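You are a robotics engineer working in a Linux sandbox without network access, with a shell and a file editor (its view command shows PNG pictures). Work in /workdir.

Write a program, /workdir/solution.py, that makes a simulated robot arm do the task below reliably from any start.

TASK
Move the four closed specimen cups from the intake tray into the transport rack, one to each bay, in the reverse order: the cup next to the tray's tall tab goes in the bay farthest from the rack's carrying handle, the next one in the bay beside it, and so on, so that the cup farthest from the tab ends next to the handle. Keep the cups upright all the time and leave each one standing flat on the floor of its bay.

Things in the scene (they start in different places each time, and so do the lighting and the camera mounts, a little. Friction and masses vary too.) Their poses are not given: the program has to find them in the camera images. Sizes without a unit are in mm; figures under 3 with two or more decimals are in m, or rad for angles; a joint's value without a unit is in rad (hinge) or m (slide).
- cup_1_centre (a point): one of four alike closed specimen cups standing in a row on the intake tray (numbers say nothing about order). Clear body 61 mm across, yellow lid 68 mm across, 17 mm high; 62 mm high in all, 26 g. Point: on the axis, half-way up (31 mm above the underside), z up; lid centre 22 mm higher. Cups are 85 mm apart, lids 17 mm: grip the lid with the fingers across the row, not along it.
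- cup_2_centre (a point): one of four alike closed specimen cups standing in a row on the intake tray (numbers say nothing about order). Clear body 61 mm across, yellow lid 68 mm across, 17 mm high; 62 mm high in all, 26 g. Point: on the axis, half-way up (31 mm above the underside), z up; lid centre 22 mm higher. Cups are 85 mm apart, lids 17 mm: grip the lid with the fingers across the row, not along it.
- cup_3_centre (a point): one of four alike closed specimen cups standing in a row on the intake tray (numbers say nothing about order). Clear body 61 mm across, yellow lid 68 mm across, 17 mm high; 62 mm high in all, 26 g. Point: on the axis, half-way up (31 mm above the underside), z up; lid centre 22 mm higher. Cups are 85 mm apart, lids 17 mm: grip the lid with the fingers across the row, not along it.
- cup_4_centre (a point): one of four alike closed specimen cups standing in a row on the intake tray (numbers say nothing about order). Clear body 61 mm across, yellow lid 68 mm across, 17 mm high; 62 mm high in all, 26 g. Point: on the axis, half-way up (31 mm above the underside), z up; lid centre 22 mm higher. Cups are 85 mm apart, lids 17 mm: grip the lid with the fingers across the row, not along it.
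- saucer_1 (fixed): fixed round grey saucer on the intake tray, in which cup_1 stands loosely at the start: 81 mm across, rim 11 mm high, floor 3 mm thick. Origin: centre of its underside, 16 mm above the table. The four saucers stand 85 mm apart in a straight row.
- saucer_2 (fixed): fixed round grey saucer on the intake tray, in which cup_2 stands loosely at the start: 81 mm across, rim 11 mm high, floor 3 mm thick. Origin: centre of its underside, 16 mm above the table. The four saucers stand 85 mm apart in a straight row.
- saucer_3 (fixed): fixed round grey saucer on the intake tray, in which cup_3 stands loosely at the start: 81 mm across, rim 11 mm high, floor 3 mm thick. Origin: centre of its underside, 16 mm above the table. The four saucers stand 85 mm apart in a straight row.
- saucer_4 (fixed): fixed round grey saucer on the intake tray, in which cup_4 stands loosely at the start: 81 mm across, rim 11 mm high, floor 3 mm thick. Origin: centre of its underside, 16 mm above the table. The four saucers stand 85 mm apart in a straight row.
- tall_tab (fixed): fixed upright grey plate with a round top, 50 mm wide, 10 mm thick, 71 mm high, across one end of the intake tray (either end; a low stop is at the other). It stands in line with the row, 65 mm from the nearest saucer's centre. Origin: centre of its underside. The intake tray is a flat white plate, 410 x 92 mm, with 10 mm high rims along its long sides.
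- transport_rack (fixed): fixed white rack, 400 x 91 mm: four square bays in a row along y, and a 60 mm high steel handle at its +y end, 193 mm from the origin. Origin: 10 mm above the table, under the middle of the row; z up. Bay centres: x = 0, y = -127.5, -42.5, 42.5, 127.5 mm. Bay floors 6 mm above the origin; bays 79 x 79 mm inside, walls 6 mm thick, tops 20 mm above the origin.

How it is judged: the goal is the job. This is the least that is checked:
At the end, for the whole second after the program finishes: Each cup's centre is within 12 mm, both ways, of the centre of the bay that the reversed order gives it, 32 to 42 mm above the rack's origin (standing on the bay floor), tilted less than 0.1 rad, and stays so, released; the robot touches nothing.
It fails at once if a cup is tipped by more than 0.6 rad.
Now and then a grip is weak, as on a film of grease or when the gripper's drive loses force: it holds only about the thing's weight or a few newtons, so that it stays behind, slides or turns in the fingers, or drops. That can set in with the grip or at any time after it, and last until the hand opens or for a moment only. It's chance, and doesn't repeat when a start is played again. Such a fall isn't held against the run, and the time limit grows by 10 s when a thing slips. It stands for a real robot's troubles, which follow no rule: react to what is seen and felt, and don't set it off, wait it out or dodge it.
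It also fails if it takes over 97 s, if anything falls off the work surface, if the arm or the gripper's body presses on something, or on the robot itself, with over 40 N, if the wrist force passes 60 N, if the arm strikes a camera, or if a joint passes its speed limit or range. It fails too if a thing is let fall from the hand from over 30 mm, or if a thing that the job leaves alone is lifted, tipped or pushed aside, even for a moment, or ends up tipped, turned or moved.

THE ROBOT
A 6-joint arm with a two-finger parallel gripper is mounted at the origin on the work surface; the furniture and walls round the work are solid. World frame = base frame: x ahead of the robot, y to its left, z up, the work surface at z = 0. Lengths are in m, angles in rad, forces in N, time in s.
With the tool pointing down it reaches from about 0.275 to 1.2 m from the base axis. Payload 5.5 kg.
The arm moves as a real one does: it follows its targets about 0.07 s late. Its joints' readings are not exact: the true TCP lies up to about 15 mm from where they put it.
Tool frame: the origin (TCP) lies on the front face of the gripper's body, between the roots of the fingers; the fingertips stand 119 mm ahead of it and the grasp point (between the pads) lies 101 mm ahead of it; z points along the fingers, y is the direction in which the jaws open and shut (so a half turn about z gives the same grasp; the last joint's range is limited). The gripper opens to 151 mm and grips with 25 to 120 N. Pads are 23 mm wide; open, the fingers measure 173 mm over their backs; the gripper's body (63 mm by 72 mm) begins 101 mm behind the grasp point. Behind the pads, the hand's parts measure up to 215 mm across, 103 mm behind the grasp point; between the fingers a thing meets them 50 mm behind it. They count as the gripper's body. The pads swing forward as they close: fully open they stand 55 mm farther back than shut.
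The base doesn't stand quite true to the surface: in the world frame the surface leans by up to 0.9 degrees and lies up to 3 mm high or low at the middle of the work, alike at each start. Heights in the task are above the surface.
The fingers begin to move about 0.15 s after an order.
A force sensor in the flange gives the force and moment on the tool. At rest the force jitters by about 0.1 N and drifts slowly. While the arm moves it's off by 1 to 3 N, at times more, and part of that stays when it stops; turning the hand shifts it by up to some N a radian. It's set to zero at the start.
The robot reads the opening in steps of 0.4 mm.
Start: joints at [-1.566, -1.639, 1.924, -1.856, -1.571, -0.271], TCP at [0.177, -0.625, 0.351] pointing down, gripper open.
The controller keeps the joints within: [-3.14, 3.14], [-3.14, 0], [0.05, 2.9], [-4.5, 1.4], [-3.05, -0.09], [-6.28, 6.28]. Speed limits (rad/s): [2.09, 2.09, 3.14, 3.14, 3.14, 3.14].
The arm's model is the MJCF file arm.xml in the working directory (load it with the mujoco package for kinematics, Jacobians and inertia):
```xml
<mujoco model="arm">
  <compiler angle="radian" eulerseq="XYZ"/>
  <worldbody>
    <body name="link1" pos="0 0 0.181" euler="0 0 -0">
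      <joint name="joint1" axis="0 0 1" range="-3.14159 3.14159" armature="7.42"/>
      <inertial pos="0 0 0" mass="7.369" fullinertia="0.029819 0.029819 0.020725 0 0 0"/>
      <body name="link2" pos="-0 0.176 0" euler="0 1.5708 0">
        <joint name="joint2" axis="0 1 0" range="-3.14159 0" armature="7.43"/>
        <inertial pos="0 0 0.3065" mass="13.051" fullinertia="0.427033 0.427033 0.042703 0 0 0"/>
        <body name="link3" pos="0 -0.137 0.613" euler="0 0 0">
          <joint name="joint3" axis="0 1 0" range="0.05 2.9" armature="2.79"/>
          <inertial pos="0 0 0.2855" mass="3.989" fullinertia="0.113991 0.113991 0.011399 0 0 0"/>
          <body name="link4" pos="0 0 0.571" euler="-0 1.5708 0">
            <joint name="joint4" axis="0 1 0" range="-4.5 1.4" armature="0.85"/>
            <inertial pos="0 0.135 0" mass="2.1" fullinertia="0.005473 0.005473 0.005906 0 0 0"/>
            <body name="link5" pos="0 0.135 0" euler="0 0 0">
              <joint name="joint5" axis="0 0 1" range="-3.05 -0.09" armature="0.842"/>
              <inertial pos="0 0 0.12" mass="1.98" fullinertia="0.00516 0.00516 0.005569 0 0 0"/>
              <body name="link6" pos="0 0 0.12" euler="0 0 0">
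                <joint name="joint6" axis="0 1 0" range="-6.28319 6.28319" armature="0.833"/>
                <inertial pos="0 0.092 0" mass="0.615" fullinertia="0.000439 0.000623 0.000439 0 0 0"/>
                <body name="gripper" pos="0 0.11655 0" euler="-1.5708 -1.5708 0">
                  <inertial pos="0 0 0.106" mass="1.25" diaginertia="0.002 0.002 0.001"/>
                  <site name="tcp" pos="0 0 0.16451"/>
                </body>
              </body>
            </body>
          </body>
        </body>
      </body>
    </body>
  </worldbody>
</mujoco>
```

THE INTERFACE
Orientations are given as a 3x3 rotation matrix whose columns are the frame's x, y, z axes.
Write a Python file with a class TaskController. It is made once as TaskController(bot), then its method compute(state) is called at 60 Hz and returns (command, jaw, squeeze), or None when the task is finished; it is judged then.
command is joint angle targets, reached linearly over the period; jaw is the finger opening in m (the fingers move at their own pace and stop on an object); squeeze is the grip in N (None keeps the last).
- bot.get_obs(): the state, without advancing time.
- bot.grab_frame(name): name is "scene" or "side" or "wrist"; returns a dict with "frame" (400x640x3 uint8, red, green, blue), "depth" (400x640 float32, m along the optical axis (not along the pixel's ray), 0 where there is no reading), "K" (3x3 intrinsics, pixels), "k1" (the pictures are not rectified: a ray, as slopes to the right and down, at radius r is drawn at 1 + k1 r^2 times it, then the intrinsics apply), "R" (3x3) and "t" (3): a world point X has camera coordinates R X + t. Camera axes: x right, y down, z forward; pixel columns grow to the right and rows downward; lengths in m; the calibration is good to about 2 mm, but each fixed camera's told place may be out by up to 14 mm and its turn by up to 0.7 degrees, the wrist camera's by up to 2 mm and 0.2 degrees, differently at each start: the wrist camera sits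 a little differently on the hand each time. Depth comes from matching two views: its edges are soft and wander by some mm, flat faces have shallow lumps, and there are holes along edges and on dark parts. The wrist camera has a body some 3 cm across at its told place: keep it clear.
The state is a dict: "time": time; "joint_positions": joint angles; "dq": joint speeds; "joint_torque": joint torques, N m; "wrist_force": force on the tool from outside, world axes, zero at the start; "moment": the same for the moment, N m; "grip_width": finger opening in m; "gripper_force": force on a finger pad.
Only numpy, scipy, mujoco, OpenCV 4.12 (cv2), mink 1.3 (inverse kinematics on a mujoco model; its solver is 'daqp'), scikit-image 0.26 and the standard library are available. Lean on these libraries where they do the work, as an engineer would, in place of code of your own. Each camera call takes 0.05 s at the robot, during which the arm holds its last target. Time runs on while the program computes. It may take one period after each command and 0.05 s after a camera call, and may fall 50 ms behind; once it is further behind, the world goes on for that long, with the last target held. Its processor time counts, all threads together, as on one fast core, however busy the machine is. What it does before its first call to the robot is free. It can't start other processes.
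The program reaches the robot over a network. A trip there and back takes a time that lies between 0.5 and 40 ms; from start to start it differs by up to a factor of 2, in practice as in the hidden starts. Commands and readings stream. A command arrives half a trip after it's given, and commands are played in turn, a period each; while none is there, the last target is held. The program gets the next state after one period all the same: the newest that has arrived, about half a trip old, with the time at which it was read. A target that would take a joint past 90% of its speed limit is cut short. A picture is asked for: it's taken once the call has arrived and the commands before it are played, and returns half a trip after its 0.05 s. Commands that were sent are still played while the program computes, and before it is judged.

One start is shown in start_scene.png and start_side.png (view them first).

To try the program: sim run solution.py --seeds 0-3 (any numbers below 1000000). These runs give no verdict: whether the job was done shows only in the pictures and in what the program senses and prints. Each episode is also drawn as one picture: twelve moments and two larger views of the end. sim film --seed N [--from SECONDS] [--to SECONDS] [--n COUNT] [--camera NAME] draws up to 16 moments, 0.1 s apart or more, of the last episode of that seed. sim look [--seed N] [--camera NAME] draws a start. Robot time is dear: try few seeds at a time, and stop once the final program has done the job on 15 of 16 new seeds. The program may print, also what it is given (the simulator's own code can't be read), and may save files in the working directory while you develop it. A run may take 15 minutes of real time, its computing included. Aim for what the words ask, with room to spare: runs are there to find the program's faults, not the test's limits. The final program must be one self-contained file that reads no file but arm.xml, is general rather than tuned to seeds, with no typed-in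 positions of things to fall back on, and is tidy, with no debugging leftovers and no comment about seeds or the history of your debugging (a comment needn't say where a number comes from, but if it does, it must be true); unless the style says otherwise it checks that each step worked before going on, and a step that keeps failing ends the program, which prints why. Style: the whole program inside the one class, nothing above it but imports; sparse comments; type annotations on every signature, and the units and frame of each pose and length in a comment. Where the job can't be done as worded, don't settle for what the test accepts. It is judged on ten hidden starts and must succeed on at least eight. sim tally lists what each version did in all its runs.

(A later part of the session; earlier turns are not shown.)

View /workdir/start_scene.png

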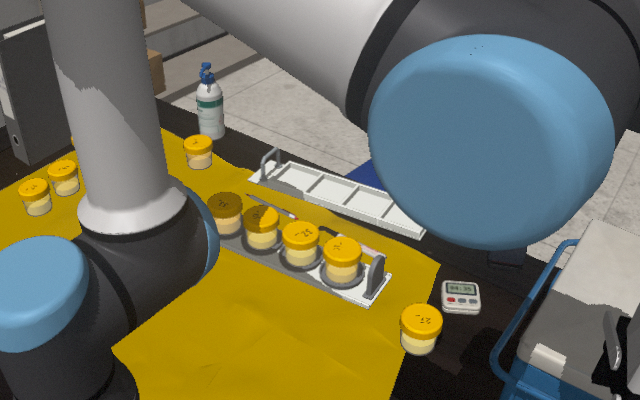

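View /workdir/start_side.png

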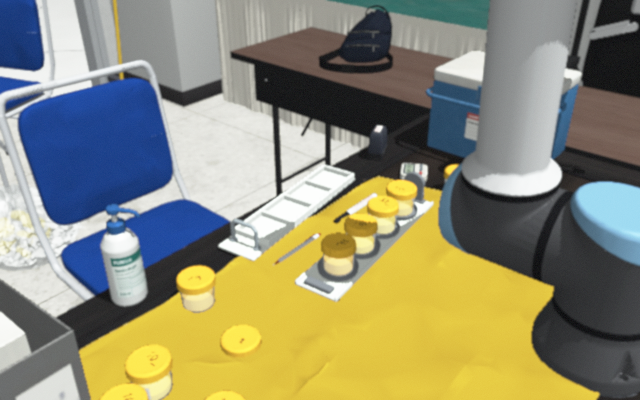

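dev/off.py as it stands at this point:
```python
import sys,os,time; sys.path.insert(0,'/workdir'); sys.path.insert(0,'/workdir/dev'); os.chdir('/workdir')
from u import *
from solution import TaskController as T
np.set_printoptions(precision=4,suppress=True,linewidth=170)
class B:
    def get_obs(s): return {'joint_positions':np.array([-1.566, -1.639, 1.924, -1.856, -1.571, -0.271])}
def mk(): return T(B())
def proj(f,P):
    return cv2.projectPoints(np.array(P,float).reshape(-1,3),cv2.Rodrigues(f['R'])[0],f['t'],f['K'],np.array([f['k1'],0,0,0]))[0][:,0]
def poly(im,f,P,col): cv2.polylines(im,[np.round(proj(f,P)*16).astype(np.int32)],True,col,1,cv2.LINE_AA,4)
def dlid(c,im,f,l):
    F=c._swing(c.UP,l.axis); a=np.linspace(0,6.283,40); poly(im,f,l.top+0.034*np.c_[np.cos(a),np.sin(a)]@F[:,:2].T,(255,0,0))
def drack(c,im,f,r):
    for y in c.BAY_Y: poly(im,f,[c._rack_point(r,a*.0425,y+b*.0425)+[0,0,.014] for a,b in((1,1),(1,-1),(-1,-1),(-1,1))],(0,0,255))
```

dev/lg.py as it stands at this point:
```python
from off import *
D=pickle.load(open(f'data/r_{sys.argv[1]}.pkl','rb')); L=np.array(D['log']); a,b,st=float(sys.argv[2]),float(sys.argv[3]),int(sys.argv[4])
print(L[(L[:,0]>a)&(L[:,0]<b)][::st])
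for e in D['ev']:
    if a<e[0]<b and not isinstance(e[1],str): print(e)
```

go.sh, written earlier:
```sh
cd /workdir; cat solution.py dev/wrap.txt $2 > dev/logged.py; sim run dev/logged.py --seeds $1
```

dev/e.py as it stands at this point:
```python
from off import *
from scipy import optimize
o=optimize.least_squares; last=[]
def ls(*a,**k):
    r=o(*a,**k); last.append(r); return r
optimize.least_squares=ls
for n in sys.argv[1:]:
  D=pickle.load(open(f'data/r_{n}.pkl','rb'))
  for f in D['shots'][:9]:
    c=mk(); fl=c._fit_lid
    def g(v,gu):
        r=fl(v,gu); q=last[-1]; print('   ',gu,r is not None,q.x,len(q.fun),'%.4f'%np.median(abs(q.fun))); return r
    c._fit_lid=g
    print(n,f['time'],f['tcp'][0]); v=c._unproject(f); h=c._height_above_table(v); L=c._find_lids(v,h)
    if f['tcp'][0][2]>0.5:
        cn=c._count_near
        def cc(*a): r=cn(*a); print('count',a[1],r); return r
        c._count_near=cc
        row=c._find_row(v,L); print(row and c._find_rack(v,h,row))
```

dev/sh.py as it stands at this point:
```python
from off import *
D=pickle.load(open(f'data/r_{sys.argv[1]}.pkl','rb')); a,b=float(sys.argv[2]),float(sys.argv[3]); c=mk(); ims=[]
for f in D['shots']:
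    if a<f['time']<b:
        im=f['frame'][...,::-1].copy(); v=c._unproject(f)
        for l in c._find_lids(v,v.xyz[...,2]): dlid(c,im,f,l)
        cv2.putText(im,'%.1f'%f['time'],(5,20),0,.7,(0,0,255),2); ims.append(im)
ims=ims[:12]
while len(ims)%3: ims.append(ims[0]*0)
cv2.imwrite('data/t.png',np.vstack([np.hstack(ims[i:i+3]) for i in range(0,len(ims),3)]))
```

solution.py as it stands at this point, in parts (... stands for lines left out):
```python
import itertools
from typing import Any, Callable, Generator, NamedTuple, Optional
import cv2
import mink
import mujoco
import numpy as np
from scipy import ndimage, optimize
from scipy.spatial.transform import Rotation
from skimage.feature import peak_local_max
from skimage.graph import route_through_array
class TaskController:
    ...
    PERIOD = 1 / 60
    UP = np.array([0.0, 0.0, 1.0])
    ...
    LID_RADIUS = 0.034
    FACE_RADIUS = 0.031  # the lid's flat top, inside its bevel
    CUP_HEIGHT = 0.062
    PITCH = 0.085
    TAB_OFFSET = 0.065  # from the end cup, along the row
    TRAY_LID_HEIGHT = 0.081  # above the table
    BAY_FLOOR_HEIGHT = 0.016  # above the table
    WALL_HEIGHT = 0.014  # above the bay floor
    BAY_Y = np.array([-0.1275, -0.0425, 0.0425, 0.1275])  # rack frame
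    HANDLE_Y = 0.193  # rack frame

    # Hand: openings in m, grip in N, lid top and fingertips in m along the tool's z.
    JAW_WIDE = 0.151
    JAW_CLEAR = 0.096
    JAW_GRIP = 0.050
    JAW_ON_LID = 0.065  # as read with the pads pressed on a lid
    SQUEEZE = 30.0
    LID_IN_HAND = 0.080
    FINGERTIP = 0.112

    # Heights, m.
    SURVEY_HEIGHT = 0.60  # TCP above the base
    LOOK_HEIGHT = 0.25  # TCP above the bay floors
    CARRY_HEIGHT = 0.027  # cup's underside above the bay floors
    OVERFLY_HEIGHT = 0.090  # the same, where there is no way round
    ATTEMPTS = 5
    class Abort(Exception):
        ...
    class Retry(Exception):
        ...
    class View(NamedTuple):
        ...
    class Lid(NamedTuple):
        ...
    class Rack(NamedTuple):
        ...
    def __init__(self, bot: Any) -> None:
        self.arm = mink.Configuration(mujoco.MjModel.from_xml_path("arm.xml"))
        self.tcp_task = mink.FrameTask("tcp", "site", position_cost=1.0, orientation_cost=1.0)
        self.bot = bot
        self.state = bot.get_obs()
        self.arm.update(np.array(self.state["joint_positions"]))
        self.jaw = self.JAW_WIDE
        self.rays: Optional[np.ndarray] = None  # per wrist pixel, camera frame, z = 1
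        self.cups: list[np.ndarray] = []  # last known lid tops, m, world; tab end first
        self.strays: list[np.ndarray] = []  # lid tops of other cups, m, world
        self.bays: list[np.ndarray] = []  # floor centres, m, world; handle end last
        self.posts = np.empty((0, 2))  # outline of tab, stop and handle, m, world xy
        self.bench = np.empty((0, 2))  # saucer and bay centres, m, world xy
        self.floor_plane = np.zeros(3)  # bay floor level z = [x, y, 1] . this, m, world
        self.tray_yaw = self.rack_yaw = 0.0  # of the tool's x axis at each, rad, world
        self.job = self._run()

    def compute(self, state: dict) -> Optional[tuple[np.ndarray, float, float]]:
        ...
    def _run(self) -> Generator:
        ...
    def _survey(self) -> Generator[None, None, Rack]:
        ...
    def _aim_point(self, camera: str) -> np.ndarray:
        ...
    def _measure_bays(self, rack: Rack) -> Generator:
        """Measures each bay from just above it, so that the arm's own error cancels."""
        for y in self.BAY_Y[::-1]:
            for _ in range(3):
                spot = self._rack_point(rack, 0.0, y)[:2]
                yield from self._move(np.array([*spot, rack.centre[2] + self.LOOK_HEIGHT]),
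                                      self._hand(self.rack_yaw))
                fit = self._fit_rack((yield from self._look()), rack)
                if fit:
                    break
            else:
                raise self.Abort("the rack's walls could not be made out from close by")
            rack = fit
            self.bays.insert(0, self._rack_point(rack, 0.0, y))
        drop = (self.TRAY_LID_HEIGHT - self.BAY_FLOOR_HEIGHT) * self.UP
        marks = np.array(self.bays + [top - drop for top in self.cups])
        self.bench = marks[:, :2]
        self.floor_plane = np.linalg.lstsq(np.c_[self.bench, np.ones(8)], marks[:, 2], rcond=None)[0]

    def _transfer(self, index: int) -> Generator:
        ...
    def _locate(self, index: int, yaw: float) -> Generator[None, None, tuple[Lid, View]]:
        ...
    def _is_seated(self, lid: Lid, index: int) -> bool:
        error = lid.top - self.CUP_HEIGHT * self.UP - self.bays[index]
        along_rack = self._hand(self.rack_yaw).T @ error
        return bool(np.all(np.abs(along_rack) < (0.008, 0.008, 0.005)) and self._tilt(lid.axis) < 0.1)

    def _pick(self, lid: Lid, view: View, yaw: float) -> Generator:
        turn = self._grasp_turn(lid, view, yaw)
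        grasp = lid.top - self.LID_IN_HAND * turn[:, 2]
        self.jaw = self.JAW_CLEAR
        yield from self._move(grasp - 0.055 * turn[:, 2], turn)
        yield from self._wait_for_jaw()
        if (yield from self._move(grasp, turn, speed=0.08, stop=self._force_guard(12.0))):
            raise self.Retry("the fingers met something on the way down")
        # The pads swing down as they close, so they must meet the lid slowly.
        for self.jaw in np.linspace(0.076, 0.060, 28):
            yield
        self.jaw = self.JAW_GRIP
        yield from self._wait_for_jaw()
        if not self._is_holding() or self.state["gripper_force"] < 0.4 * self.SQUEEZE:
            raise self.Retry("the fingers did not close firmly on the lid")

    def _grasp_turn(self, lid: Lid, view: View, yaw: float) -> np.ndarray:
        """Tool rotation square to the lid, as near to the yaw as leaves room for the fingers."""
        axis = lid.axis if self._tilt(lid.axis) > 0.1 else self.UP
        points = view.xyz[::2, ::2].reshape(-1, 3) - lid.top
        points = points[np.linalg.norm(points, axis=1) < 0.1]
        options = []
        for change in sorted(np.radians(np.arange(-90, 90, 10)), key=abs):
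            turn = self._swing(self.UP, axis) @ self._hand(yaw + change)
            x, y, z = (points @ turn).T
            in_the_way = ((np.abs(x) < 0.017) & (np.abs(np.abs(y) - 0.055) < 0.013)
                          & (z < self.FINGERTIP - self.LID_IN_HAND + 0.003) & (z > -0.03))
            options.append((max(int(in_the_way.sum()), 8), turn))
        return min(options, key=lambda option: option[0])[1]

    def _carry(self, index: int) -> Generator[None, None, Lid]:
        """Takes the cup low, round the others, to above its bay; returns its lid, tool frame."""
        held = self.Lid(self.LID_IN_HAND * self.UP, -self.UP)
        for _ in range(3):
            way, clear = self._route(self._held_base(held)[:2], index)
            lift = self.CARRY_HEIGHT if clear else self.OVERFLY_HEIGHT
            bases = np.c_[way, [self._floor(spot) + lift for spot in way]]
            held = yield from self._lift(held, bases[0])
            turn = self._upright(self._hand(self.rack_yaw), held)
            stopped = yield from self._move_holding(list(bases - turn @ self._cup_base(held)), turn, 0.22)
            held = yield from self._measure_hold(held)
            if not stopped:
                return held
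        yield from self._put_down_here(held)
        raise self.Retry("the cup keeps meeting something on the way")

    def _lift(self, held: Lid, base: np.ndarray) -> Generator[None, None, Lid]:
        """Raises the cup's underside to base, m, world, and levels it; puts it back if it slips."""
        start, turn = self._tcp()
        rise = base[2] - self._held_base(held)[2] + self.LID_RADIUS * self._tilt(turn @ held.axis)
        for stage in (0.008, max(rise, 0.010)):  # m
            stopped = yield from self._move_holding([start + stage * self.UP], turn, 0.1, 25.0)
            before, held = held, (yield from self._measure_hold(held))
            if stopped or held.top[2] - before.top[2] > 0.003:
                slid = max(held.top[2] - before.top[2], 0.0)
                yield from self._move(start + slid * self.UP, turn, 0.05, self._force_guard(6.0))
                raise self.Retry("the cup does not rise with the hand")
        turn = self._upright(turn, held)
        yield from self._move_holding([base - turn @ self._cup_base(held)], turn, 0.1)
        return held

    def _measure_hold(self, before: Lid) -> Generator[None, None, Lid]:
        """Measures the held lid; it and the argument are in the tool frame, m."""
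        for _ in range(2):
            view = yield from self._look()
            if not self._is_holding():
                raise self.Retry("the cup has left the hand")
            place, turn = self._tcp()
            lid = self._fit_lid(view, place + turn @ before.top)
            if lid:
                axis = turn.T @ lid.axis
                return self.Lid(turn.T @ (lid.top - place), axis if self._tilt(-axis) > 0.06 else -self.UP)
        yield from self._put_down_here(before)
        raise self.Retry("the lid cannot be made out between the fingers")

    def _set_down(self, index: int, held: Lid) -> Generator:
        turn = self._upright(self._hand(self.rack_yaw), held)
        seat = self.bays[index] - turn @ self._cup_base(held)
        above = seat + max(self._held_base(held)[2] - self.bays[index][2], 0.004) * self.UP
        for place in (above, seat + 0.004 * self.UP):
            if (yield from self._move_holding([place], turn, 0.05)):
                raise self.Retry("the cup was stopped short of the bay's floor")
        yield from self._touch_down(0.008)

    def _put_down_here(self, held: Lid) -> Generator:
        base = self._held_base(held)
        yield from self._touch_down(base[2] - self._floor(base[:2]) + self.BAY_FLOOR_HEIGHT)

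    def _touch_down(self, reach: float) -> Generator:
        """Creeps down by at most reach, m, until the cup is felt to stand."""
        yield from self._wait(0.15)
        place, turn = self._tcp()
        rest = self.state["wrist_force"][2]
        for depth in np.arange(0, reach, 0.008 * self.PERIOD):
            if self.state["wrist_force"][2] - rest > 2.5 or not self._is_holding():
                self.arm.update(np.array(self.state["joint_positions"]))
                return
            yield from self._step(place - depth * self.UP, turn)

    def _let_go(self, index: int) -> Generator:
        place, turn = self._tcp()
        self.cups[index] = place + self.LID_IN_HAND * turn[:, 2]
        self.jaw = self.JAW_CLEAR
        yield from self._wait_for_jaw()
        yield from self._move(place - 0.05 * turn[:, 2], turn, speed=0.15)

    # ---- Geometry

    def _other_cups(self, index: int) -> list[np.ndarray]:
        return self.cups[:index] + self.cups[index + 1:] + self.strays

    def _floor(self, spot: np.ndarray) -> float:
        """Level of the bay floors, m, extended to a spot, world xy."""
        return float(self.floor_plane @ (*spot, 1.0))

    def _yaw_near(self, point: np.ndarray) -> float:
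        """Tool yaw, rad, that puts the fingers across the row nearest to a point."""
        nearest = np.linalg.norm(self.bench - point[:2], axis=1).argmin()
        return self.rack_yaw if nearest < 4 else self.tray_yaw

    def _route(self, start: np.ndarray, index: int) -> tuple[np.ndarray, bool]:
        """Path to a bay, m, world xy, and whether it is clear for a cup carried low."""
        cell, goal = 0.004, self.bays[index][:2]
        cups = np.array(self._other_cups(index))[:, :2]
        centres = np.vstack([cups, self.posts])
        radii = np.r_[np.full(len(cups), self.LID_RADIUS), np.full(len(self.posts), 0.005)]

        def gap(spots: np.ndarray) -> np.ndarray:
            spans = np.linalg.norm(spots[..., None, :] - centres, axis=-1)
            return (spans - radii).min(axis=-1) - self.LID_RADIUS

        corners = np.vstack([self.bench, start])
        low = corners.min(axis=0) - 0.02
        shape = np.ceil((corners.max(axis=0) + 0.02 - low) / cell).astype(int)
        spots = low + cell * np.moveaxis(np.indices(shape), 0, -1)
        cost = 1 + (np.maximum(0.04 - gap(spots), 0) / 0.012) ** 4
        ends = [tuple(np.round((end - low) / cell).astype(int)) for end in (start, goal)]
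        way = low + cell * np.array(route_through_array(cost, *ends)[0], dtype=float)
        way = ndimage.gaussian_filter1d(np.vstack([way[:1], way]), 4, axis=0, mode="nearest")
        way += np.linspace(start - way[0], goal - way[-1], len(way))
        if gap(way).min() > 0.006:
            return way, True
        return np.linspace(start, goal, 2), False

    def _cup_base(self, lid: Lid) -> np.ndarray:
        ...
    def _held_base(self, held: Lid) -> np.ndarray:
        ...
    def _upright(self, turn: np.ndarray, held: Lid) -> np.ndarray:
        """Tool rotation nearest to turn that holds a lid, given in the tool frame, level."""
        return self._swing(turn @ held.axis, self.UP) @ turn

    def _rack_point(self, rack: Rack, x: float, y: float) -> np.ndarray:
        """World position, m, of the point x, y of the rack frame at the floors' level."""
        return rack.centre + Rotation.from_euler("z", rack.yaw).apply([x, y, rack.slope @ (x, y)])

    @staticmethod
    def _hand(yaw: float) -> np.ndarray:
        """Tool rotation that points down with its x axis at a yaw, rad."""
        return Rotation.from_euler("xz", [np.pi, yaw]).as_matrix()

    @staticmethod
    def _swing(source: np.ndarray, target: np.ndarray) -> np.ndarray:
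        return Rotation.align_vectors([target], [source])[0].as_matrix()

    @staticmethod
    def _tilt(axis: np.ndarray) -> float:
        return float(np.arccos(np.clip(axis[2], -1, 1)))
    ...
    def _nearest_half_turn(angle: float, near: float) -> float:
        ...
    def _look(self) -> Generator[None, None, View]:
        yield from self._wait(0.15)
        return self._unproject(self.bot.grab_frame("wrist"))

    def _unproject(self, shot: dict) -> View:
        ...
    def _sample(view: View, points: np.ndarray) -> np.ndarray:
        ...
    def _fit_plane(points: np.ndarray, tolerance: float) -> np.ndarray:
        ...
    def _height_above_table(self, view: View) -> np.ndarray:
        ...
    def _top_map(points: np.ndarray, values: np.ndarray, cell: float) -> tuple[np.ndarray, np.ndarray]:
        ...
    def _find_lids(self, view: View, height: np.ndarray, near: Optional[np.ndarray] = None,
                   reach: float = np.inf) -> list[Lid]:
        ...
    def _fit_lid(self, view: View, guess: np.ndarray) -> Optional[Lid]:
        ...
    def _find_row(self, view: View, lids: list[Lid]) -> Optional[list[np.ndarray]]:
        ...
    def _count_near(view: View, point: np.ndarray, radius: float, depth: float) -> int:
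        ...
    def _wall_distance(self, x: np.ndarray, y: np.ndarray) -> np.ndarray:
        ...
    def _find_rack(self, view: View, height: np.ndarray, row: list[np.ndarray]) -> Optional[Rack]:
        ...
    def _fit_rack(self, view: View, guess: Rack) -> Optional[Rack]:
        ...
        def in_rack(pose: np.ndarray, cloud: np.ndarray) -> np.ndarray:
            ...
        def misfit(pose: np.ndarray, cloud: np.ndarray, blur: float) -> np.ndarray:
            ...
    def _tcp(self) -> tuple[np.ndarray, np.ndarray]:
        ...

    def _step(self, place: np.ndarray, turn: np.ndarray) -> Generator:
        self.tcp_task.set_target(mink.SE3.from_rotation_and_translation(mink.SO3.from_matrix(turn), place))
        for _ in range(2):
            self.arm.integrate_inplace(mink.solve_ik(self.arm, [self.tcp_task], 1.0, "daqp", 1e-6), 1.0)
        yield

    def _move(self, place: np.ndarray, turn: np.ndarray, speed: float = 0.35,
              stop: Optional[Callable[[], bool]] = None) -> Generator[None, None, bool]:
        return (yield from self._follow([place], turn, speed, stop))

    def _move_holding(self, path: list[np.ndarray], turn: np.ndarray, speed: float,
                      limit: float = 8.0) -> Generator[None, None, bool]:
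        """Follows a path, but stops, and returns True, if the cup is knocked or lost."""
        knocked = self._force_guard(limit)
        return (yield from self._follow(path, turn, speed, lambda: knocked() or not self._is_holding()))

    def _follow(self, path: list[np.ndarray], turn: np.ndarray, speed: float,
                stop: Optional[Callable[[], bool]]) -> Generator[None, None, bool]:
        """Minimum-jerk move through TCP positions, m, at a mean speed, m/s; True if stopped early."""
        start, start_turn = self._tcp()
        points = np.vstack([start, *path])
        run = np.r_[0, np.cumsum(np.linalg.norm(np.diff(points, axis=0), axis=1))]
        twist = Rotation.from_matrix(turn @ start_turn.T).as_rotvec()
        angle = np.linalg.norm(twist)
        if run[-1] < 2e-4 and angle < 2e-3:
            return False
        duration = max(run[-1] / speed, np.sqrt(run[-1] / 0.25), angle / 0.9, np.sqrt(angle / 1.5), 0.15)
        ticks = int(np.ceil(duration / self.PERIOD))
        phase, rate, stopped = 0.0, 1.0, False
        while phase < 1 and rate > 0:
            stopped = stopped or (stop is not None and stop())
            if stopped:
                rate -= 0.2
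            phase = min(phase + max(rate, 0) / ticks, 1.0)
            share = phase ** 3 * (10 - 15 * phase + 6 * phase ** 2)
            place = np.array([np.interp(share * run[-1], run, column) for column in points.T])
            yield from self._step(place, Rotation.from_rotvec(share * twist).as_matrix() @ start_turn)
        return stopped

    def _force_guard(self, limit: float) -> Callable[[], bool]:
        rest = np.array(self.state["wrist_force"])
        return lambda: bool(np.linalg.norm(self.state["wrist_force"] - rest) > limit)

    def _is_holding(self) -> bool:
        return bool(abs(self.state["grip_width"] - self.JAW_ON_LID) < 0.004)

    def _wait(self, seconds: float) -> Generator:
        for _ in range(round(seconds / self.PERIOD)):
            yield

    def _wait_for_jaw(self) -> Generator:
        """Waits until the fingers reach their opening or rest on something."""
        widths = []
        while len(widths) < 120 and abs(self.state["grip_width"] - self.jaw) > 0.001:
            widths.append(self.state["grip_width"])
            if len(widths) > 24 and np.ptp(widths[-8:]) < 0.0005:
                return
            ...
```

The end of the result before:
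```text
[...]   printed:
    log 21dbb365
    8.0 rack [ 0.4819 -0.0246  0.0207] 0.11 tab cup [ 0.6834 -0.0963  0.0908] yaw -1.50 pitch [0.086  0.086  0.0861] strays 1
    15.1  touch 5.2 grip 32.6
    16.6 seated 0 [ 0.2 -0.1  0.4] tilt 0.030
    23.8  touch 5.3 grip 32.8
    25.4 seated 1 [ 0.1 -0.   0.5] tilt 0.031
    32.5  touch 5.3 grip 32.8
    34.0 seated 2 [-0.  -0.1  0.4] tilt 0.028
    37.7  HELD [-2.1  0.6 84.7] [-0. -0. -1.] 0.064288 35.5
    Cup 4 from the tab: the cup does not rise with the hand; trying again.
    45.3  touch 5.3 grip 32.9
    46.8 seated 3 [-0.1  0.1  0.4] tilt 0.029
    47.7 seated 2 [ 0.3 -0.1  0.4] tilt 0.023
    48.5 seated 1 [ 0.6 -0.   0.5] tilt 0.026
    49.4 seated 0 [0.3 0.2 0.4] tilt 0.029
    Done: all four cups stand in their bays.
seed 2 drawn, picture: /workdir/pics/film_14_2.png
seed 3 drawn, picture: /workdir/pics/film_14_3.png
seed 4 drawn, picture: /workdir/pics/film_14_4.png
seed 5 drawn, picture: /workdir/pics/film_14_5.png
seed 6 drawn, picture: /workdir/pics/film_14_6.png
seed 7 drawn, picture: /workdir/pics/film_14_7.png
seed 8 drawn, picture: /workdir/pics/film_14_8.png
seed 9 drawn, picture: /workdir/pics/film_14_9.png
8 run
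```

```bash
cd /workdir/dev; cat > pl.py <<'E'
from off import *
ims=[]
for n in sys.argv[1:]:
    D=pickle.load(open(f'data/r_{n}.pkl','rb')); L=np.array(D['log']); im=np.full((260,1800,3),255,np.uint8); X=(L[:,0]-8)*40
    for y,col in ((200-L[:,2]*4,(0,0,255)),(200-(L[:,1]-.05)*3000,(255,0,0)),(220-L[:,5]*4,(0,150,0)),(200-(L[:,8]-.14)*1000,(0,0,0))):
        cv2.polylines(im,[np.c_[X,y].astype(np.int32)],False,col,1)
    for t in range(10,54,2): cv2.putText(im,str(t),((t-8)*40,255),0,.4,(0,0,0))
    cv2.putText(im,n,(0,15),0,.5,(0,0,0)); ims.append(im)
cv2.imwrite('data/t.png',np.vstack(ims))
E
python pl.py 711dfd4c e679c70e 1fcbeb2a 21dbb365; python lg.py 1fcbeb2a 28.9 30.7 2;python lg.py 21dbb365 36.8 38.2 3; python lg.py e679c70e 11 16.2 1000;  python lg.py 711dfd4c 20.6 22 4
```

View /workdir/data/t.png

```text
[[28.9083  0.0643 32.2727  0.6953 -0.7963 -1.9872  0.4743  0.0236  0.1793  0.05  ]
 [28.9417  0.0643 32.2764  0.3427 -0.1035 -2.8105  0.4743  0.0236  0.1827  0.05  ]
 [28.975   0.0643 32.2786  0.6109 -0.3235 -2.6679  0.4743  0.0236  0.185   0.05  ]
 [29.0083  0.0643 32.2765  0.2448 -0.4918 -1.1522  0.4743  0.0236  0.1859  0.05  ]
 [29.0417  0.0643 32.2733 -0.3996 -0.4142 -0.2341  0.4743  0.0236  0.186   0.05  ]
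 [29.075   0.0643 32.271   0.9406  0.0273  1.2575  0.4743  0.0236  0.186   0.05  ]
 [29.1083  0.0643 32.2715  1.0692 -0.6184  1.278   0.4743  0.0236  0.186   0.05  ]
 [29.1417  0.0643 32.2734  0.8854 -1.2919  0.1112  0.4743  0.0236  0.186   0.05  ]
 [29.175   0.0643 32.2744  0.8499 -1.1266 -0.1547  0.4743  0.0236  0.186   0.05  ]
 [29.2083  0.0643 32.2747  0.7913 -1.154  -0.3724  0.4743  0.0236  0.186   0.05  ]
 [29.325   0.0643 32.2748  0.5877 -0.6116 -0.4604  0.4743  0.0235  0.1861  0.05  ]
 [29.3583  0.0643 32.2749  0.8909 -0.4293 -0.2815  0.4744  0.0234  0.1864  0.05  ]
 [29.3917  0.0643 32.2753  0.7123 -0.5531 -0.6059  0.4744  0.0233  0.1866  0.05  ]
 [29.425   0.0643 32.2753  0.6381 -0.593  -0.491   0.4745  0.0232  0.1866  0.05  ]
 [29.4583  0.0643 32.2747  0.7521 -0.6371 -0.154   0.4745  0.0232  0.1866  0.05  ]
 [29.4917  0.0643 32.2746  0.6201 -1.101  -0.4008  0.4748  0.0228  0.1867  0.05  ]
 [29.525   0.0643 32.2741  0.672  -0.6505 -0.27    0.4756  0.0219  0.1867  0.05  ]
 [29.5583  0.0643 32.2394  0.7106 -0.1194 -0.3266  0.4771  0.0203  0.1867  0.05  ]
 [29.5917  0.0643 32.1827  0.82    0.2464 -0.6554  0.4796  0.0181  0.1868  0.05  ]
 [29.625   0.0643 25.5116  0.1885  0.3742 -0.8509  0.4835  0.0156  0.187   0.05  ]
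 [29.6583  0.0651  7.6996 -0.7985  0.6845 -0.1611  0.489   0.0131  0.1871  0.05  ]
 [29.6917  0.0655  1.7357 -1.5201 -0.8773 -0.3974  0.496   0.0111  0.1873  0.05  ]
 [29.725   0.0639 34.5046 -2.2988 -0.2082 -0.9351  0.5045  0.0097  0.1875  0.05  ]
 [29.7583  0.0639 34.4886 -1.3301 -1.4815 -0.634   0.5143  0.0089  0.1877  0.05  ]
 [29.7917  0.0639 34.4887 -2.0718 -1.7285 -0.6525  0.5253  0.0084  0.188   0.05  ]
 [29.825   0.0639 34.4883 -1.8767 -1.6735 -0.7199  0.5371  0.0083  0.1882  0.05  ]
 [29.8583  0.0639 34.4883 -1.8449 -1.3617 -0.0378  0.5497  0.0092  0.1885  0.05  ]
 [29.8917  0.0639 34.4887 -1.6067 -0.5105 -0.4495  0.5623  0.0127  0.1887  0.05  ]
 [29.925   0.0639 34.4887 -1.1236 -1.4178 -0.2757  0.5742  0.0192  0.1889  0.05  ]
 [29.9583  0.0639 34.4889  0.7942 -3.295  -0.1008  0.5851  0.0273  0.189   0.05  ]
 [29.9917  0.0639 34.4897  2.5575 -4.9386  0.4661  0.5956  0.0358  0.1891  0.05  ]
 [30.025   0.0639 34.4903  2.1746 -4.1055 -0.1258  0.6061  0.0438  0.1892  0.05  ]
 [30.0583  0.0639 34.4919  1.1543 -2.8671 -0.7571  0.6168  0.0504  0.1893  0.05  ]
 [30.0917  0.0639 34.4933  0.7799 -1.2561 -1.3699  0.6277  0.0551  0.1895  0.05  ]
 [30.125   0.0639 34.4949  0.2831  0.1133 -0.8001  0.6383  0.0577  0.1896  0.05  ]
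 [30.1583  0.0639 34.4959  0.18    2.4519 -0.5763  0.6481  0.0585  0.1898  0.05  ]
 [30.1917  0.0639 34.4965  0.0308  3.5534 -1.3778  0.6567  0.0582  0.19    0.05  ]
 [30.225   0.0639 34.4963  0.2367  2.7593  0.1912  0.664   0.0572  0.1902  0.05  ]
 [30.2583  0.0639 34.4955  2.3482  1.9791  0.191   0.6698  0.0557  0.1904  0.05  ]
 [30.2917  0.0639 34.4954  2.1631  1.3483  1.1119  0.6741  0.054   0.1905  0.05  ]
 [30.325   0.0639 34.495   2.9536 -0.3135  0.6212  0.677   0.0523  0.1906  0.05  ]
 [30.3583  0.0639 34.4951  2.6474 -0.4525  0.3776  0.6788  0.051   0.1906  0.05  ]
 [30.3917  0.0639 34.4952  2.3053 -0.3272  0.096   0.6797  0.0503  0.1907  0.05  ]
 [30.425   0.0639 34.4953  1.7173 -1.0735 -0.0263  0.6801  0.0499  0.1907  0.05  ]
 [30.4583  0.0639 34.4959  2.9833 -0.6046  0.4112  0.6802  0.0499  0.1907  0.05  ]
 [30.4917  0.0639 34.4969  1.4206 -1.6039  0.111   0.6802  0.0499  0.1907  0.05  ]
 [30.525   0.0639 34.4976  0.6923 -1.4306  0.0073  0.6802  0.0499  0.1907  0.05  ]
 [30.5583  0.0639 34.4983  0.6651 -1.2368 -0.0336  0.6802  0.0499  0.1907  0.05  ]
 [30.5917  0.0639 34.4987  0.5616 -0.5818 -0.2981  0.6802  0.0499  0.1907  0.05  ]
 [30.625   0.0639 34.4989  0.4119 -0.598  -0.8026  0.6802  0.0499  0.1907  0.05  ]]
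(29.2083, array([-0.0003,  0.0002,  0.0807]), array([-0., -0., -1.]))
(30.6417, array([-0.0007,  0.0014,  0.0838]), array([-0.0209,  0.1056, -0.9942]))
[[36.8083  0.0858  0.     -0.4032 -0.5945 -1.1657  0.66    0.1594  0.1651  0.0665]
 [36.8583  0.0776  0.     -0.5688 -0.9542 -0.9348  0.66    0.1594  0.1651  0.0647]
 [36.9083  0.071   0.     -0.2862 -0.8159 -0.6792  0.66    0.1594  0.1651  0.063 ]
 [36.9583  0.0686  0.     -0.6138 -0.7109 -0.3306  0.66    0.1594  0.1651  0.0612]
 [37.0083  0.067   0.0847 -0.5475 -0.5547 -0.5567  0.66    0.1594  0.1651  0.05  ]
 [37.0583  0.0655 14.7029 -3.8584 -0.7151 11.0347  0.66    0.1594  0.1651  0.05  ]
 [37.1083  0.0647 31.0607 -2.0264 -0.7389  5.6038  0.66    0.1594  0.1651  0.05  ]
 [37.1583  0.0647 31.0993 -2.103  -0.754   6.1976  0.66    0.1594  0.1651  0.05  ]
 [37.2083  0.0647 31.1004 -2.0669 -0.4903  6.1153  0.66    0.1594  0.1651  0.05  ]
 [37.2583  0.0647 31.1002 -1.8715 -0.4105  6.0256  0.66    0.1594  0.1651  0.05  ]
 [37.3083  0.0647 31.1007 -1.7669 -0.4037  6.0199  0.66    0.1594  0.1651  0.05  ]
 [37.3583  0.0647 32.3117  0.0432 -0.7868  1.0482  0.66    0.1594  0.1651  0.05  ]
 [37.4083  0.0647 29.5197 -0.2962 -0.0438  0.843   0.66    0.1594  0.1651  0.05  ]
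 [37.4583  0.0655  7.9161 -0.4686 -0.5803 -0.7226  0.66    0.1594  0.1671  0.05  ]
 [37.5083  0.0659  2.7098  0.0282 -1.0598 -1.6068  0.66    0.1594  0.171   0.05  ]
 [37.5583  0.0659  2.1777 -0.7009 -0.6366 -3.1706  0.66    0.1594  0.173   0.05  ]
 [37.6083  0.0643 34.9792 -1.6904 -1.9975 -0.0134  0.66    0.1594  0.1731  0.05  ]
 [37.6583  0.0643 35.4696 -0.0672 -0.8435  0.2481  0.66    0.1594  0.1731  0.05  ]
 [37.7083  0.0643 35.4724 -0.2177 -0.2066 -0.1726  0.66    0.1594  0.1731  0.05  ]
 [37.85    0.0643 35.4738 -0.1337 -0.5501 -1.1824  0.66    0.1594  0.1728  0.05  ]
 [37.9     0.0643 35.4732 -0.1561 -0.707  -1.2339  0.66    0.1594  0.1711  0.05  ]
 [37.95    0.0643 35.4718 -0.3329 -0.7932  0.1095  0.66    0.1594  0.1698  0.05  ]
 [38.      0.0643 35.4727 -0.1411 -0.7372 -0.3699  0.66    0.1594  0.1698  0.096 ]
 [38.05    0.0643 35.4758 -0.35   -0.4205 -1.2566  0.66    0.1594  0.1698  0.096 ]
 [38.1     0.0643 35.4752 -0.5975 -0.9115 -0.9416  0.66    0.1594  0.1698  0.096 ]
 [38.15    0.0643 35.4742 -0.542  -0.3752 -0.732   0.66    0.1594  0.1698  0.096 ]]
(37.7417, array([-0.0021,  0.0006,  0.0847]), array([-0., -0., -1.]))
[[11.0083  0.096   0.      1.3524 -0.2159 -1.0457  0.6653  0.1115  0.1639  0.096 ]]
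(12.275, array([-0.0002,  0.0005,  0.0808]), array([-0., -0., -1.]))
(12.775, array([-0.0001,  0.0004,  0.0807]), array([-0., -0., -1.]))
(14.6417, array([-0.0017, -0.    ,  0.0825]), array([-0., -0., -1.]))
[[20.6083  0.096   0.      0.7017 -0.341   0.126   0.6588  0.0308  0.1662  0.0713]
 [20.675   0.0953  0.      0.2428 -0.4809 -0.1829  0.6588  0.0308  0.1662  0.0689]
 [20.7417  0.0858  0.     -0.1674 -0.6476 -0.61    0.6588  0.0308  0.1662  0.0665]
 [20.8083  0.0749  0.      0.566  -0.4698 -0.6064  0.6588  0.0308  0.1662  0.0641]
 [20.875   0.0694  0.      0.4201 -0.5311 -0.1917  0.6588  0.0308  0.1662  0.0618]
 [20.9417  0.067   0.      0.0958 -0.4217 -0.486   0.6588  0.0308  0.1662  0.05  ]
 [21.0083  0.0651 18.7311 -2.609   0.1367  9.8856  0.6588  0.0308  0.1662  0.05  ]
 [21.075   0.0647 31.3836 -0.8948 -0.3045  5.1937  0.6588  0.0308  0.1662  0.05  ]
 [21.1417  0.0647 31.3975 -0.7214 -0.1418  5.2862  0.6588  0.0308  0.1662  0.05  ]
 [21.2083  0.0643 31.6149  1.1639 -0.4999  2.0124  0.6588  0.0308  0.1662  0.05  ]
 [21.275   0.0655 10.2728  0.4761 -0.6418  0.3312  0.6588  0.0308  0.1662  0.05  ]
 [21.3417  0.0655  8.9373  0.5852 -0.8019  0.3535  0.6588  0.0308  0.1662  0.05  ]
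 [21.4083  0.0655  8.8115  0.6063 -0.8842  0.3465  0.6588  0.0308  0.1662  0.096 ]
 [21.475   0.0655  8.7986  0.4244 -0.4817  0.6743  0.6588  0.0308  0.1662  0.096 ]
 [21.5417  0.0655  8.7958  0.2357 -0.7733  0.4124  0.6588  0.0308  0.1662  0.096 ]
 [21.6083  0.0729  0.     -0.0905 -0.8153 -0.0908  0.6588  0.0308  0.1662  0.096 ]
 [21.675   0.0835  0.     -0.0527 -0.5662  0.1738  0.6588  0.0308  0.1662  0.096 ]
 [21.7417  0.0945  0.      0.2727 -0.754   0.2094  0.6588  0.0308  0.1662  0.096 ]
 [21.8083  0.096   0.      0.1418 -0.5505  0.2366  0.6588  0.0308  0.1675  0.096 ]
 [21.875   0.096   0.      0.5301 -0.6376 -1.1277  0.6588  0.0308  0.1741  0.096 ]
 [21.9417  0.096   0.     -0.2368 -0.1972 -2.4195  0.6588  0.0308  0.1861  0.096 ]]
```

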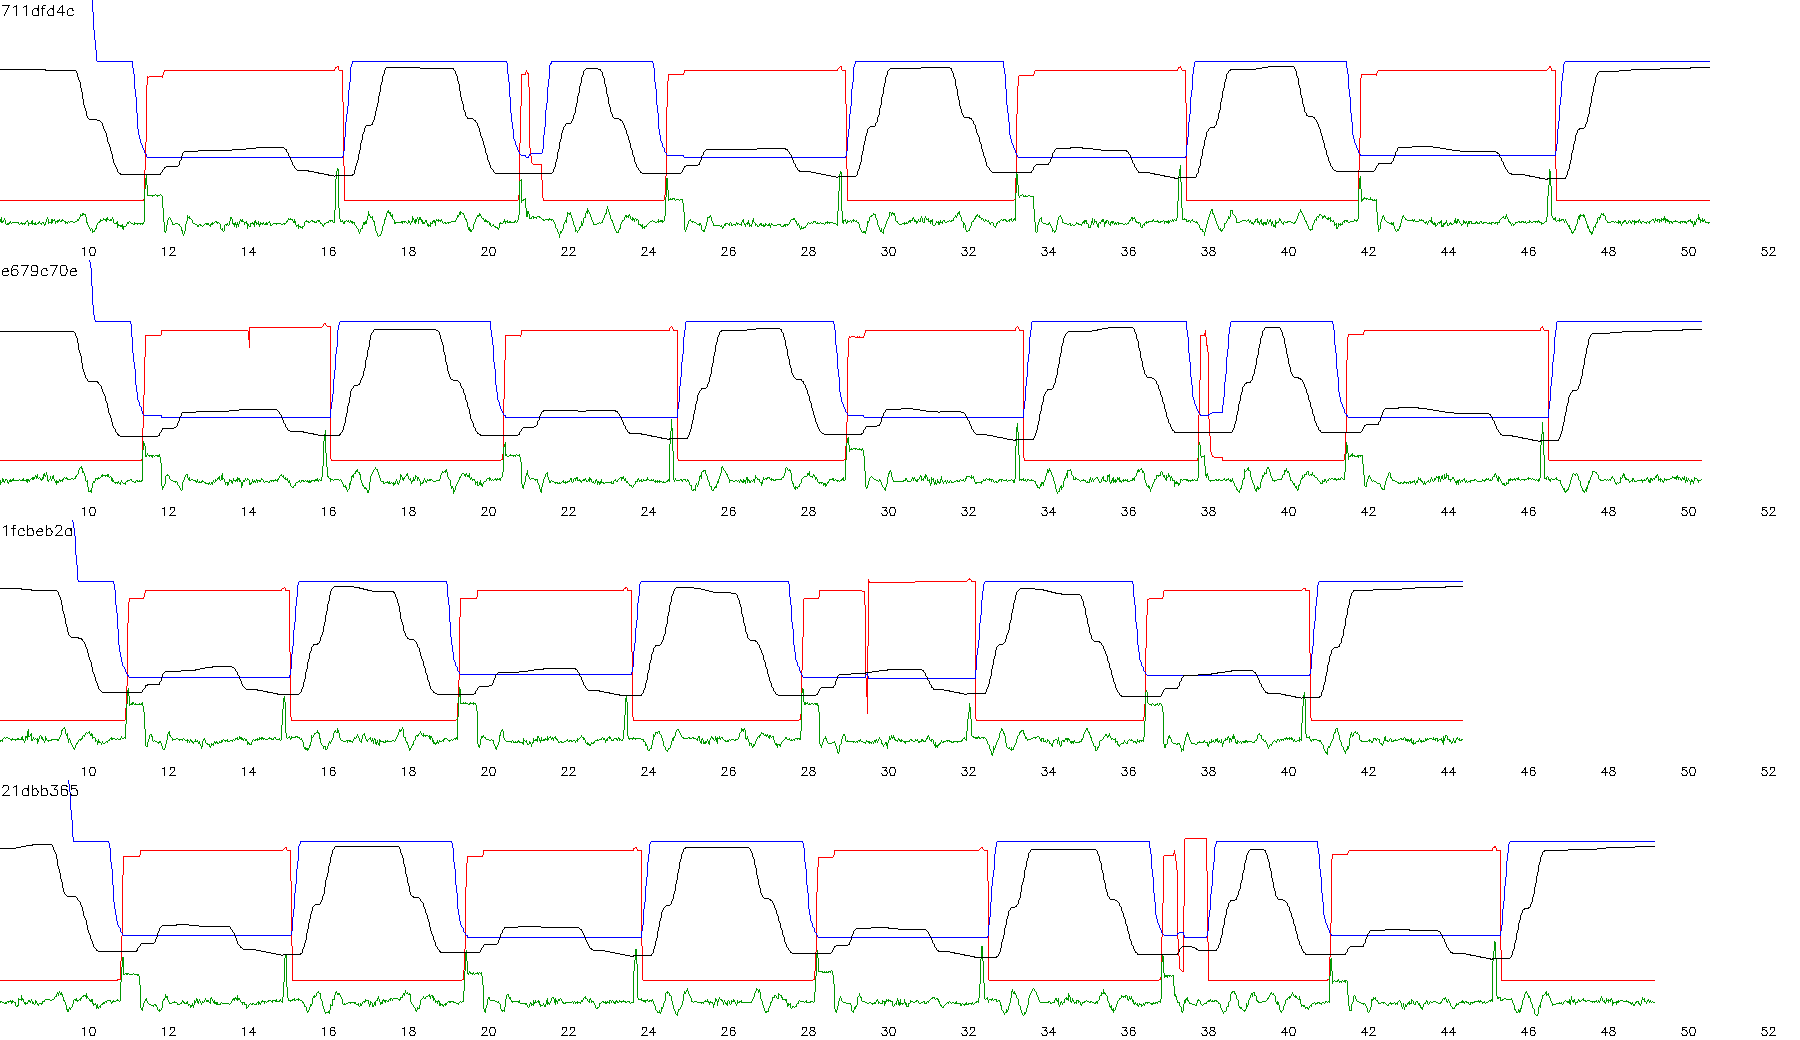

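```bash
cd /workdir; cat dev/edh.py > dev/ed3.py; cat >> dev/ed3.py <<'E'
rep("SQUEEZE = 30.0","SQUEEZE = 25.0")
rep("    BAY_Y =","    SAUCER_RIM_HEIGHT = 0.011  # above the level of the bay floors\n    BAY_Y =")
rep("        self.bench = np.empty((0, 2))  # saucer and bay centres, m, world xy\n",
    "        self.seats = np.empty((0, 2))  # centres of the four bays, then the saucers, m, world xy\n        self.level = self.UP  # normal of the bay floors, world\n")
s=s.replace("self.bench","self.seats")
rep('''cancels."""
        for y in''','''cancels."""
        slopes = []
        for y in''')
rep("""            self.bays.insert(0, self._rack_point(rack, 0.0, y))
""","""            self.bays.insert(0, self._rack_point(rack, 0.0, y))
            slopes.append(rack.slope)
        self.level = Rotation.from_euler("z", rack.yaw).apply([*-np.mean(slopes, axis=0), 1.0])
        self.level /= np.linalg.norm(self.level)
""")
rep("error = lid.top - self.CUP_HEIGHT * self.UP - self.bays[index]","error = lid.top - self.CUP_HEIGHT * self.level - self.bays[index]")
rep("self._tilt(lid.axis) < 0.1)","self._tilt(lid.axis) < 0.07)")
rep('''        if not self._is_holding() or self.state["gripper_force"] < 0.4 * self.SQUEEZE:''','''        if not self._is_firm():''')
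between("    def _grasp_turn(","    def _touch_down(",'''    def _grasp_turn(self, lid: Lid, view: View, yaw: float) -> np.ndarray:
        """Tool rotation square to the lid, as near to yaw, rad, as leaves room for the hand."""
        axis = lid.axis if self._tilt(lid.axis) > 0.07 else self.level
        points = view.xyz[::2, ::2].reshape(-1, 3) - lid.top
        points = points[(np.linalg.norm(points, axis=1) < 0.12) & (points[:, 2] < 0.035)]
        options = []
        for change in sorted(np.radians(np.arange(-90, 90, 10)), key=abs):
            turn = self._swing(self.UP, axis) @ self._hand(yaw + change)
            x, y, z = (points @ turn).T  # m, tool axes, from the lid's top
            x, y = np.abs(x), np.abs(y)
            fingers = (x < 0.017) & (y > 0.042) & (y < 0.068) & (z < self.FINGERTIP - self.LID_IN_HAND)
            knuckles = (x < 0.025) & (y < 0.09) & (z < -0.022)
            uneven = max(abs(turn[2, 1]) - 0.15, 0.0)
            options.append((max(np.count_nonzero(fingers | knuckles), 8) + 200 * uneven, turn))
        return min(options, key=lambda option: option[0])[1]

    def _carry(self, index: int) -> Generator[None, None, Lid]:
        """Takes the cup low, round the others, to above its bay; returns its lid, tool frame."""
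        held = self.Lid(self.LID_IN_HAND * self.UP, -self.UP)
        for _ in range(4):
            way, clear = self._route(self._held_base(held)[:2], self.bays[index][:2], index)
            lift = self.CARRY_HEIGHT if clear else self.OVERFLY_HEIGHT
            bases = np.c_[way, [self._floor(spot) + lift for spot in way]]
            held, risen = yield from self._lift(held, bases[0])
            if not risen:
                break
            turn = self._upright(self._hand(self.rack_yaw), held)
            stopped = yield from self._move_holding(list(bases - turn @ self._cup_base(held)), turn, 0.18)
            held = yield from self._measure_hold(held)
            if not stopped:
                return held
            if not self._is_firm():
                break
        yield from self._park(index, held)
        raise self.Retry("the cup is not held securely")

    def _lift(self, held: Lid, base: np.ndarray) -> Generator[None, None, tuple[Lid, bool]]:
        """Raises the cup's underside to base, m, world, and levels it; False if it slips."""
        start, turn = self._tcp()
        rise = base[2] - self._held_base(held)[2] + self.LID_RADIUS * self._tilt(turn @ held.axis)
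        for stage in (min(rise, 0.007), rise) if rise > 0.004 else ():  # m
            stopped = yield from self._move(start + stage * self.UP, turn, 0.1, self._force_guard(25.0))
            before, held = held, (yield from self._measure_hold(held))
            if stopped or not self._is_firm() or held.top[2] - before.top[2] > 0.003:
                return held, False
        turn = self._upright(turn, held)
        yield from self._move_holding([base - turn @ self._cup_base(held)], turn, 0.1)
        return held, True

    def _measure_hold(self, before: Lid) -> Generator[None, None, Lid]:
        """Measures the held lid; it and the argument are in the tool frame, m."""
        for _ in range(2):
            view = yield from self._look()
            if not self._is_holding():
                raise self.Retry("the cup has left the hand")
            place, turn = self._tcp()
            lid = self._fit_lid(view, place + turn @ before.top)
            if lid:
                axis = turn.T @ lid.axis
                square = np.hypot(axis[0], axis[1]) < 0.03
                return self.Lid(turn.T @ (lid.top - place), -self.UP if square else axis)
        yield from self._put_down_here(before)
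        raise self.Retry("the lid cannot be made out between the fingers")

    def _set_down(self, index: int, held: Lid) -> Generator:
        """Centres the cup over its bay and lowers it until it stands."""
        for _ in range(5):
            error = self._held_base(held) - self.bays[index]
            if np.linalg.norm(error[:2]) < 0.003 and error[2] < 0.008:
                yield from self._touch_down(error[2] + 0.003)
                return
            turn = self._upright(self._hand(self.rack_yaw), held)
            seat = self.bays[index] - turn @ self._cup_base(held)
            for height in (max(error[2], 0.005), 0.005):  # m
                if (yield from self._move_holding([seat + height * self.UP], turn, 0.04)):
                    break
            held = yield from self._measure_hold(held)
        yield from self._put_down_here(held)
        raise self.Retry("the cup would not go down into its bay")

    def _park(self, index: int, held: Lid) -> Generator:
        """Stands a badly held cup in the nearest free bay or saucer that it can still get into."""
        base = self._held_base(held)
        others = np.array(self._other_cups(index))[:, :2]
        distance = np.linalg.norm(self.seats - base[:2], axis=1)
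        distance[np.linalg.norm(self.seats[:, None] - others, axis=2).min(axis=1) < 0.06] = np.inf
        seat = distance.argmin()
        rim = self.WALL_HEIGHT if seat < 4 else self.SAUCER_RIM_HEIGHT
        if 0.008 < distance[seat] < np.inf and base[2] > self._floor(base[:2]) + rim - 0.003:
            way, clear = self._route(base[:2], self.seats[seat], index)
            if clear:
                place, turn = self._tcp()
                shifts = np.c_[way - base[:2], [self._floor(spot) - self._floor(base[:2]) for spot in way]]
                yield from self._move_holding(list(place + shifts), turn, 0.08)
                held = yield from self._measure_hold(held)
        yield from self._put_down_here(held)

    def _put_down_here(self, held: Lid) -> Generator:
        base = self._held_base(held)
        over_seat = np.linalg.norm(self.seats - base[:2], axis=1).min() < 0.03
        ground = self._floor(base[:2]) - (0.0 if over_seat else self.BAY_FLOOR_HEIGHT)
        yield from self._touch_down(base[2] - ground + 0.002)

''')
rep("        yield from self._wait(0.15)\n        place, turn","        place, turn")
rep("""    def _route(self, start: np.ndarray, index: int) -> tuple[np.ndarray, bool]:
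        \"\"\"Path to a bay, m, world xy, and whether it is clear for a cup carried low.\"\"\"
        cell, goal = 0.004, self.bays[index][:2]
""","""    def _route(self, start: np.ndarray, goal: np.ndarray, index: int) -> tuple[np.ndarray, bool]:
        \"\"\"Path for a cup, m, world xy, and whether it is clear when the cup is carried low.\"\"\"
        cell = 0.004  # m
""")
rep("self._swing(turn @ held.axis, self.UP) @ turn","self._swing(turn @ held.axis, self.level) @ turn")
between("    @staticmethod\n    def _tilt","    @staticmethod\n    def _nearest",'''    def _tilt(self, axis: np.ndarray) -> float:
        """Angle, rad, of a world direction from upright."""
        return float(np.arccos(np.clip(axis @ self.level, -1, 1)))

''')
rep("speed: float = 0.35,","speed: float = 0.5,")
between("    def _move_holding(","    def _force_guard",'''    def _move_holding(self, path: list[np.ndarray], turn: np.ndarray,
                      speed: float) -> Generator[None, None, bool]:
        """Follows a path, but stops, and returns True, at a knock or any change in the grip."""
        start, grip = self._tcp()[0], self.state["gripper_force"]
        knocked = self._force_guard(8.0)

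        def disturbed() -> bool:
            return knocked() or not self._is_holding() or abs(self.state["gripper_force"] - grip) > 2.5

        stopped = yield from self._follow(path, turn, speed, disturbed)
        if stopped and knocked():
            place, turn = self._tcp()
            back = (start - place) * 0.005 / max(np.linalg.norm(start - place), 0.005)
            yield from self._move(place + back, turn)
        return stopped

    def _follow(self, path: list[np.ndarray], turn: np.ndarray, speed: float,
                stop: Optional[Callable[[], bool]]) -> Generator[None, None, bool]:
        """Smooth move through TCP positions, m, at up to speed, m/s; True if stopped early."""
        start, start_turn = self._tcp()
        points = np.vstack([start, *path])
        run = np.r_[0, np.cumsum(np.linalg.norm(np.diff(points, axis=0), axis=1))]
        twist = Rotation.from_matrix(turn @ start_turn.T).as_rotvec()
        angle = np.linalg.norm(twist)
        if run[-1] < 5e-4 and angle < 2e-3:
            return False
        ramp = np.clip(np.sqrt(max(run[-1] / 0.6, angle / 3.0)), 0.1, 0.45)  # s
        cruise = max(run[-1] / speed, angle / 1.2, ramp)  # s
        pace = np.convolve(np.ones(round(cruise / self.PERIOD)), np.hanning(round(ramp / self.PERIOD) + 2)[1:-1])
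        shares = np.r_[0, np.cumsum(pace)] / pace.sum()
        tick, rate, stopped = 0.0, 1.0, False
        while tick < len(pace) and rate > 0:
            stopped = stopped or (stop is not None and stop())
            if stopped:
                rate -= 0.25
            tick += rate
            share = np.interp(tick, np.arange(len(shares)), shares)
            place = np.array([np.interp(share * run[-1], run, column) for column in points.T])
            yield from self._step(place, Rotation.from_rotvec(share * twist).as_matrix() @ start_turn)
        return stopped

''')
rep("    def _wait(self",'''    def _is_firm(self) -> bool:
        return self._is_holding() and self.state["gripper_force"] > 0.6 * self.SQUEEZE

    def _wait(self''')
open('/workdir/solution.py','w').write(s)
E
python dev/ed3.py
sed -i 's/def _route(s,a,i)/def _route(s,a,g,i)/; s/_route(a,i)/_route(a,g,i)/; s/.062\*s.UP/.062*s.level/' dev/wrap.txt
cat >> dev/wrap.txt <<'E'
    def _park(s,i,h):
        s.say('PARK',s._held_base(h)); yield from super()._park(i,h)
    def _grasp_turn(s,lid,v,yaw):
        t=super()._grasp_turn(lid,v,yaw); d=np.arctan2(t[1,0],t[0,0])-yaw
        if abs(d)>0.05 or s._tilt(lid.axis)>0.06: s.say('GRASP',lid.top,'tilt %.2f dyaw %.2f'%(s._tilt(lid.axis),d))
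        return t
E
cat > dev/drop.txt <<'E'

Logged=TaskController
class TaskController(Logged):
    """Test only: opens the jaw part-way along the first carry of each cup."""
    done=(); drop=False
    def _move_holding(s,path,turn,speed):
        i=sum(np.linalg.norm(c[:2]-b[:2])<0.012 for c,b in zip(s.cups,s.bays))
        if speed==0.18 and i not in s.done and i<3:
            s.done+=(i,); f=np.random.default_rng(int.from_bytes(os.urandom(4),'big')).uniform(0.1,0.85); s.at=path[int(f*len(path))]; s.drop=True; s.say('will drop at %.2f'%f)
        r=yield from super()._move_holding(path,turn,speed); s.drop=False
        return r
    def compute(s,st):
        if s.drop and np.linalg.norm(s._tcp()[0]-s.at)<0.035: s.jaw=0.072; s.drop=False
        return super().compute(st)
E
sh dev/go.sh 10-12 dev/drop.txt
```

```text
seed 10: ran (22.27 s, 0.31 s of it while the program computed)
  peaks (forces smoothed over 0.04 s; joint_speed as a share of its limit): {'wrist_N': 9.23, 'joint_speed': 0.46}
  printed:
    log 392aab79
    8.3 rack [ 0.6669 -0.0371  0.0214] 0.09 tab cup [ 0.4679 -0.154   0.0847] yaw -1.68 pitch [0.0859 0.0858 0.0858] strays 1
    13.0 will drop at 0.81
    14.3 STOPPED 0.071736 0.0 [ 1.3416  0.8964 -0.0564]
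    Cup 1 from the tab: the cup has left the hand; trying again.
    Stopped: cup 1 from the tab is not to be seen standing anywhere
seed 11: ran (21.94 s, 0.32 s of it while the program computed)
  peaks (forces smoothed over 0.04 s; joint_speed as a share of its limit): {'wrist_N': 8.89, 'joint_speed': 0.45}
  printed:
    log 8e78889f
    8.5 rack [0.6601 0.0298 0.0208] -0.12 tab cup [ 0.4463 -0.1312  0.085 ] yaw -1.73 pitch [0.086  0.086  0.0856] strays 1
    13.3 will drop at 0.29
    13.9 STOPPED 0.071736 0.0 [0.3786 0.704  0.3103]
    Cup 1 from the tab: the cup has left the hand; trying again.
    Stopped: cup 1 from the tab is not to be seen standing anywhere
seed 12: ran (22.37 s, 0.27 s of it while the program computed)
  peaks (forces smoothed over 0.04 s; joint_speed as a share of its limit): {'wrist_N': 8.41, 'joint_speed': 0.47}
  printed:
    log 1b768d39
    8.5 rack [0.4687 0.0366 0.0191] -0.13 tab cup [0.6803 0.0956 0.0863] yaw -1.68 pitch [0.0863 0.0864 0.0863] strays 1
    13.4 will drop at 0.40
    14.3 STOPPED 0.071736 0.0 [-1.3435 -0.6242  0.2089]
    Cup 1 from the tab: the cup has left the hand; trying again.
    Stopped: cup 1 from the tab is not to be seen standing anywhere
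seed 10 drawn, picture: /workdir/pics/film_17_10.png
seed 11 drawn, picture: /workdir/pics/film_17_11.png
seed 12 drawn, picture: /workdir/pics/film_17_12.png
3 run
```

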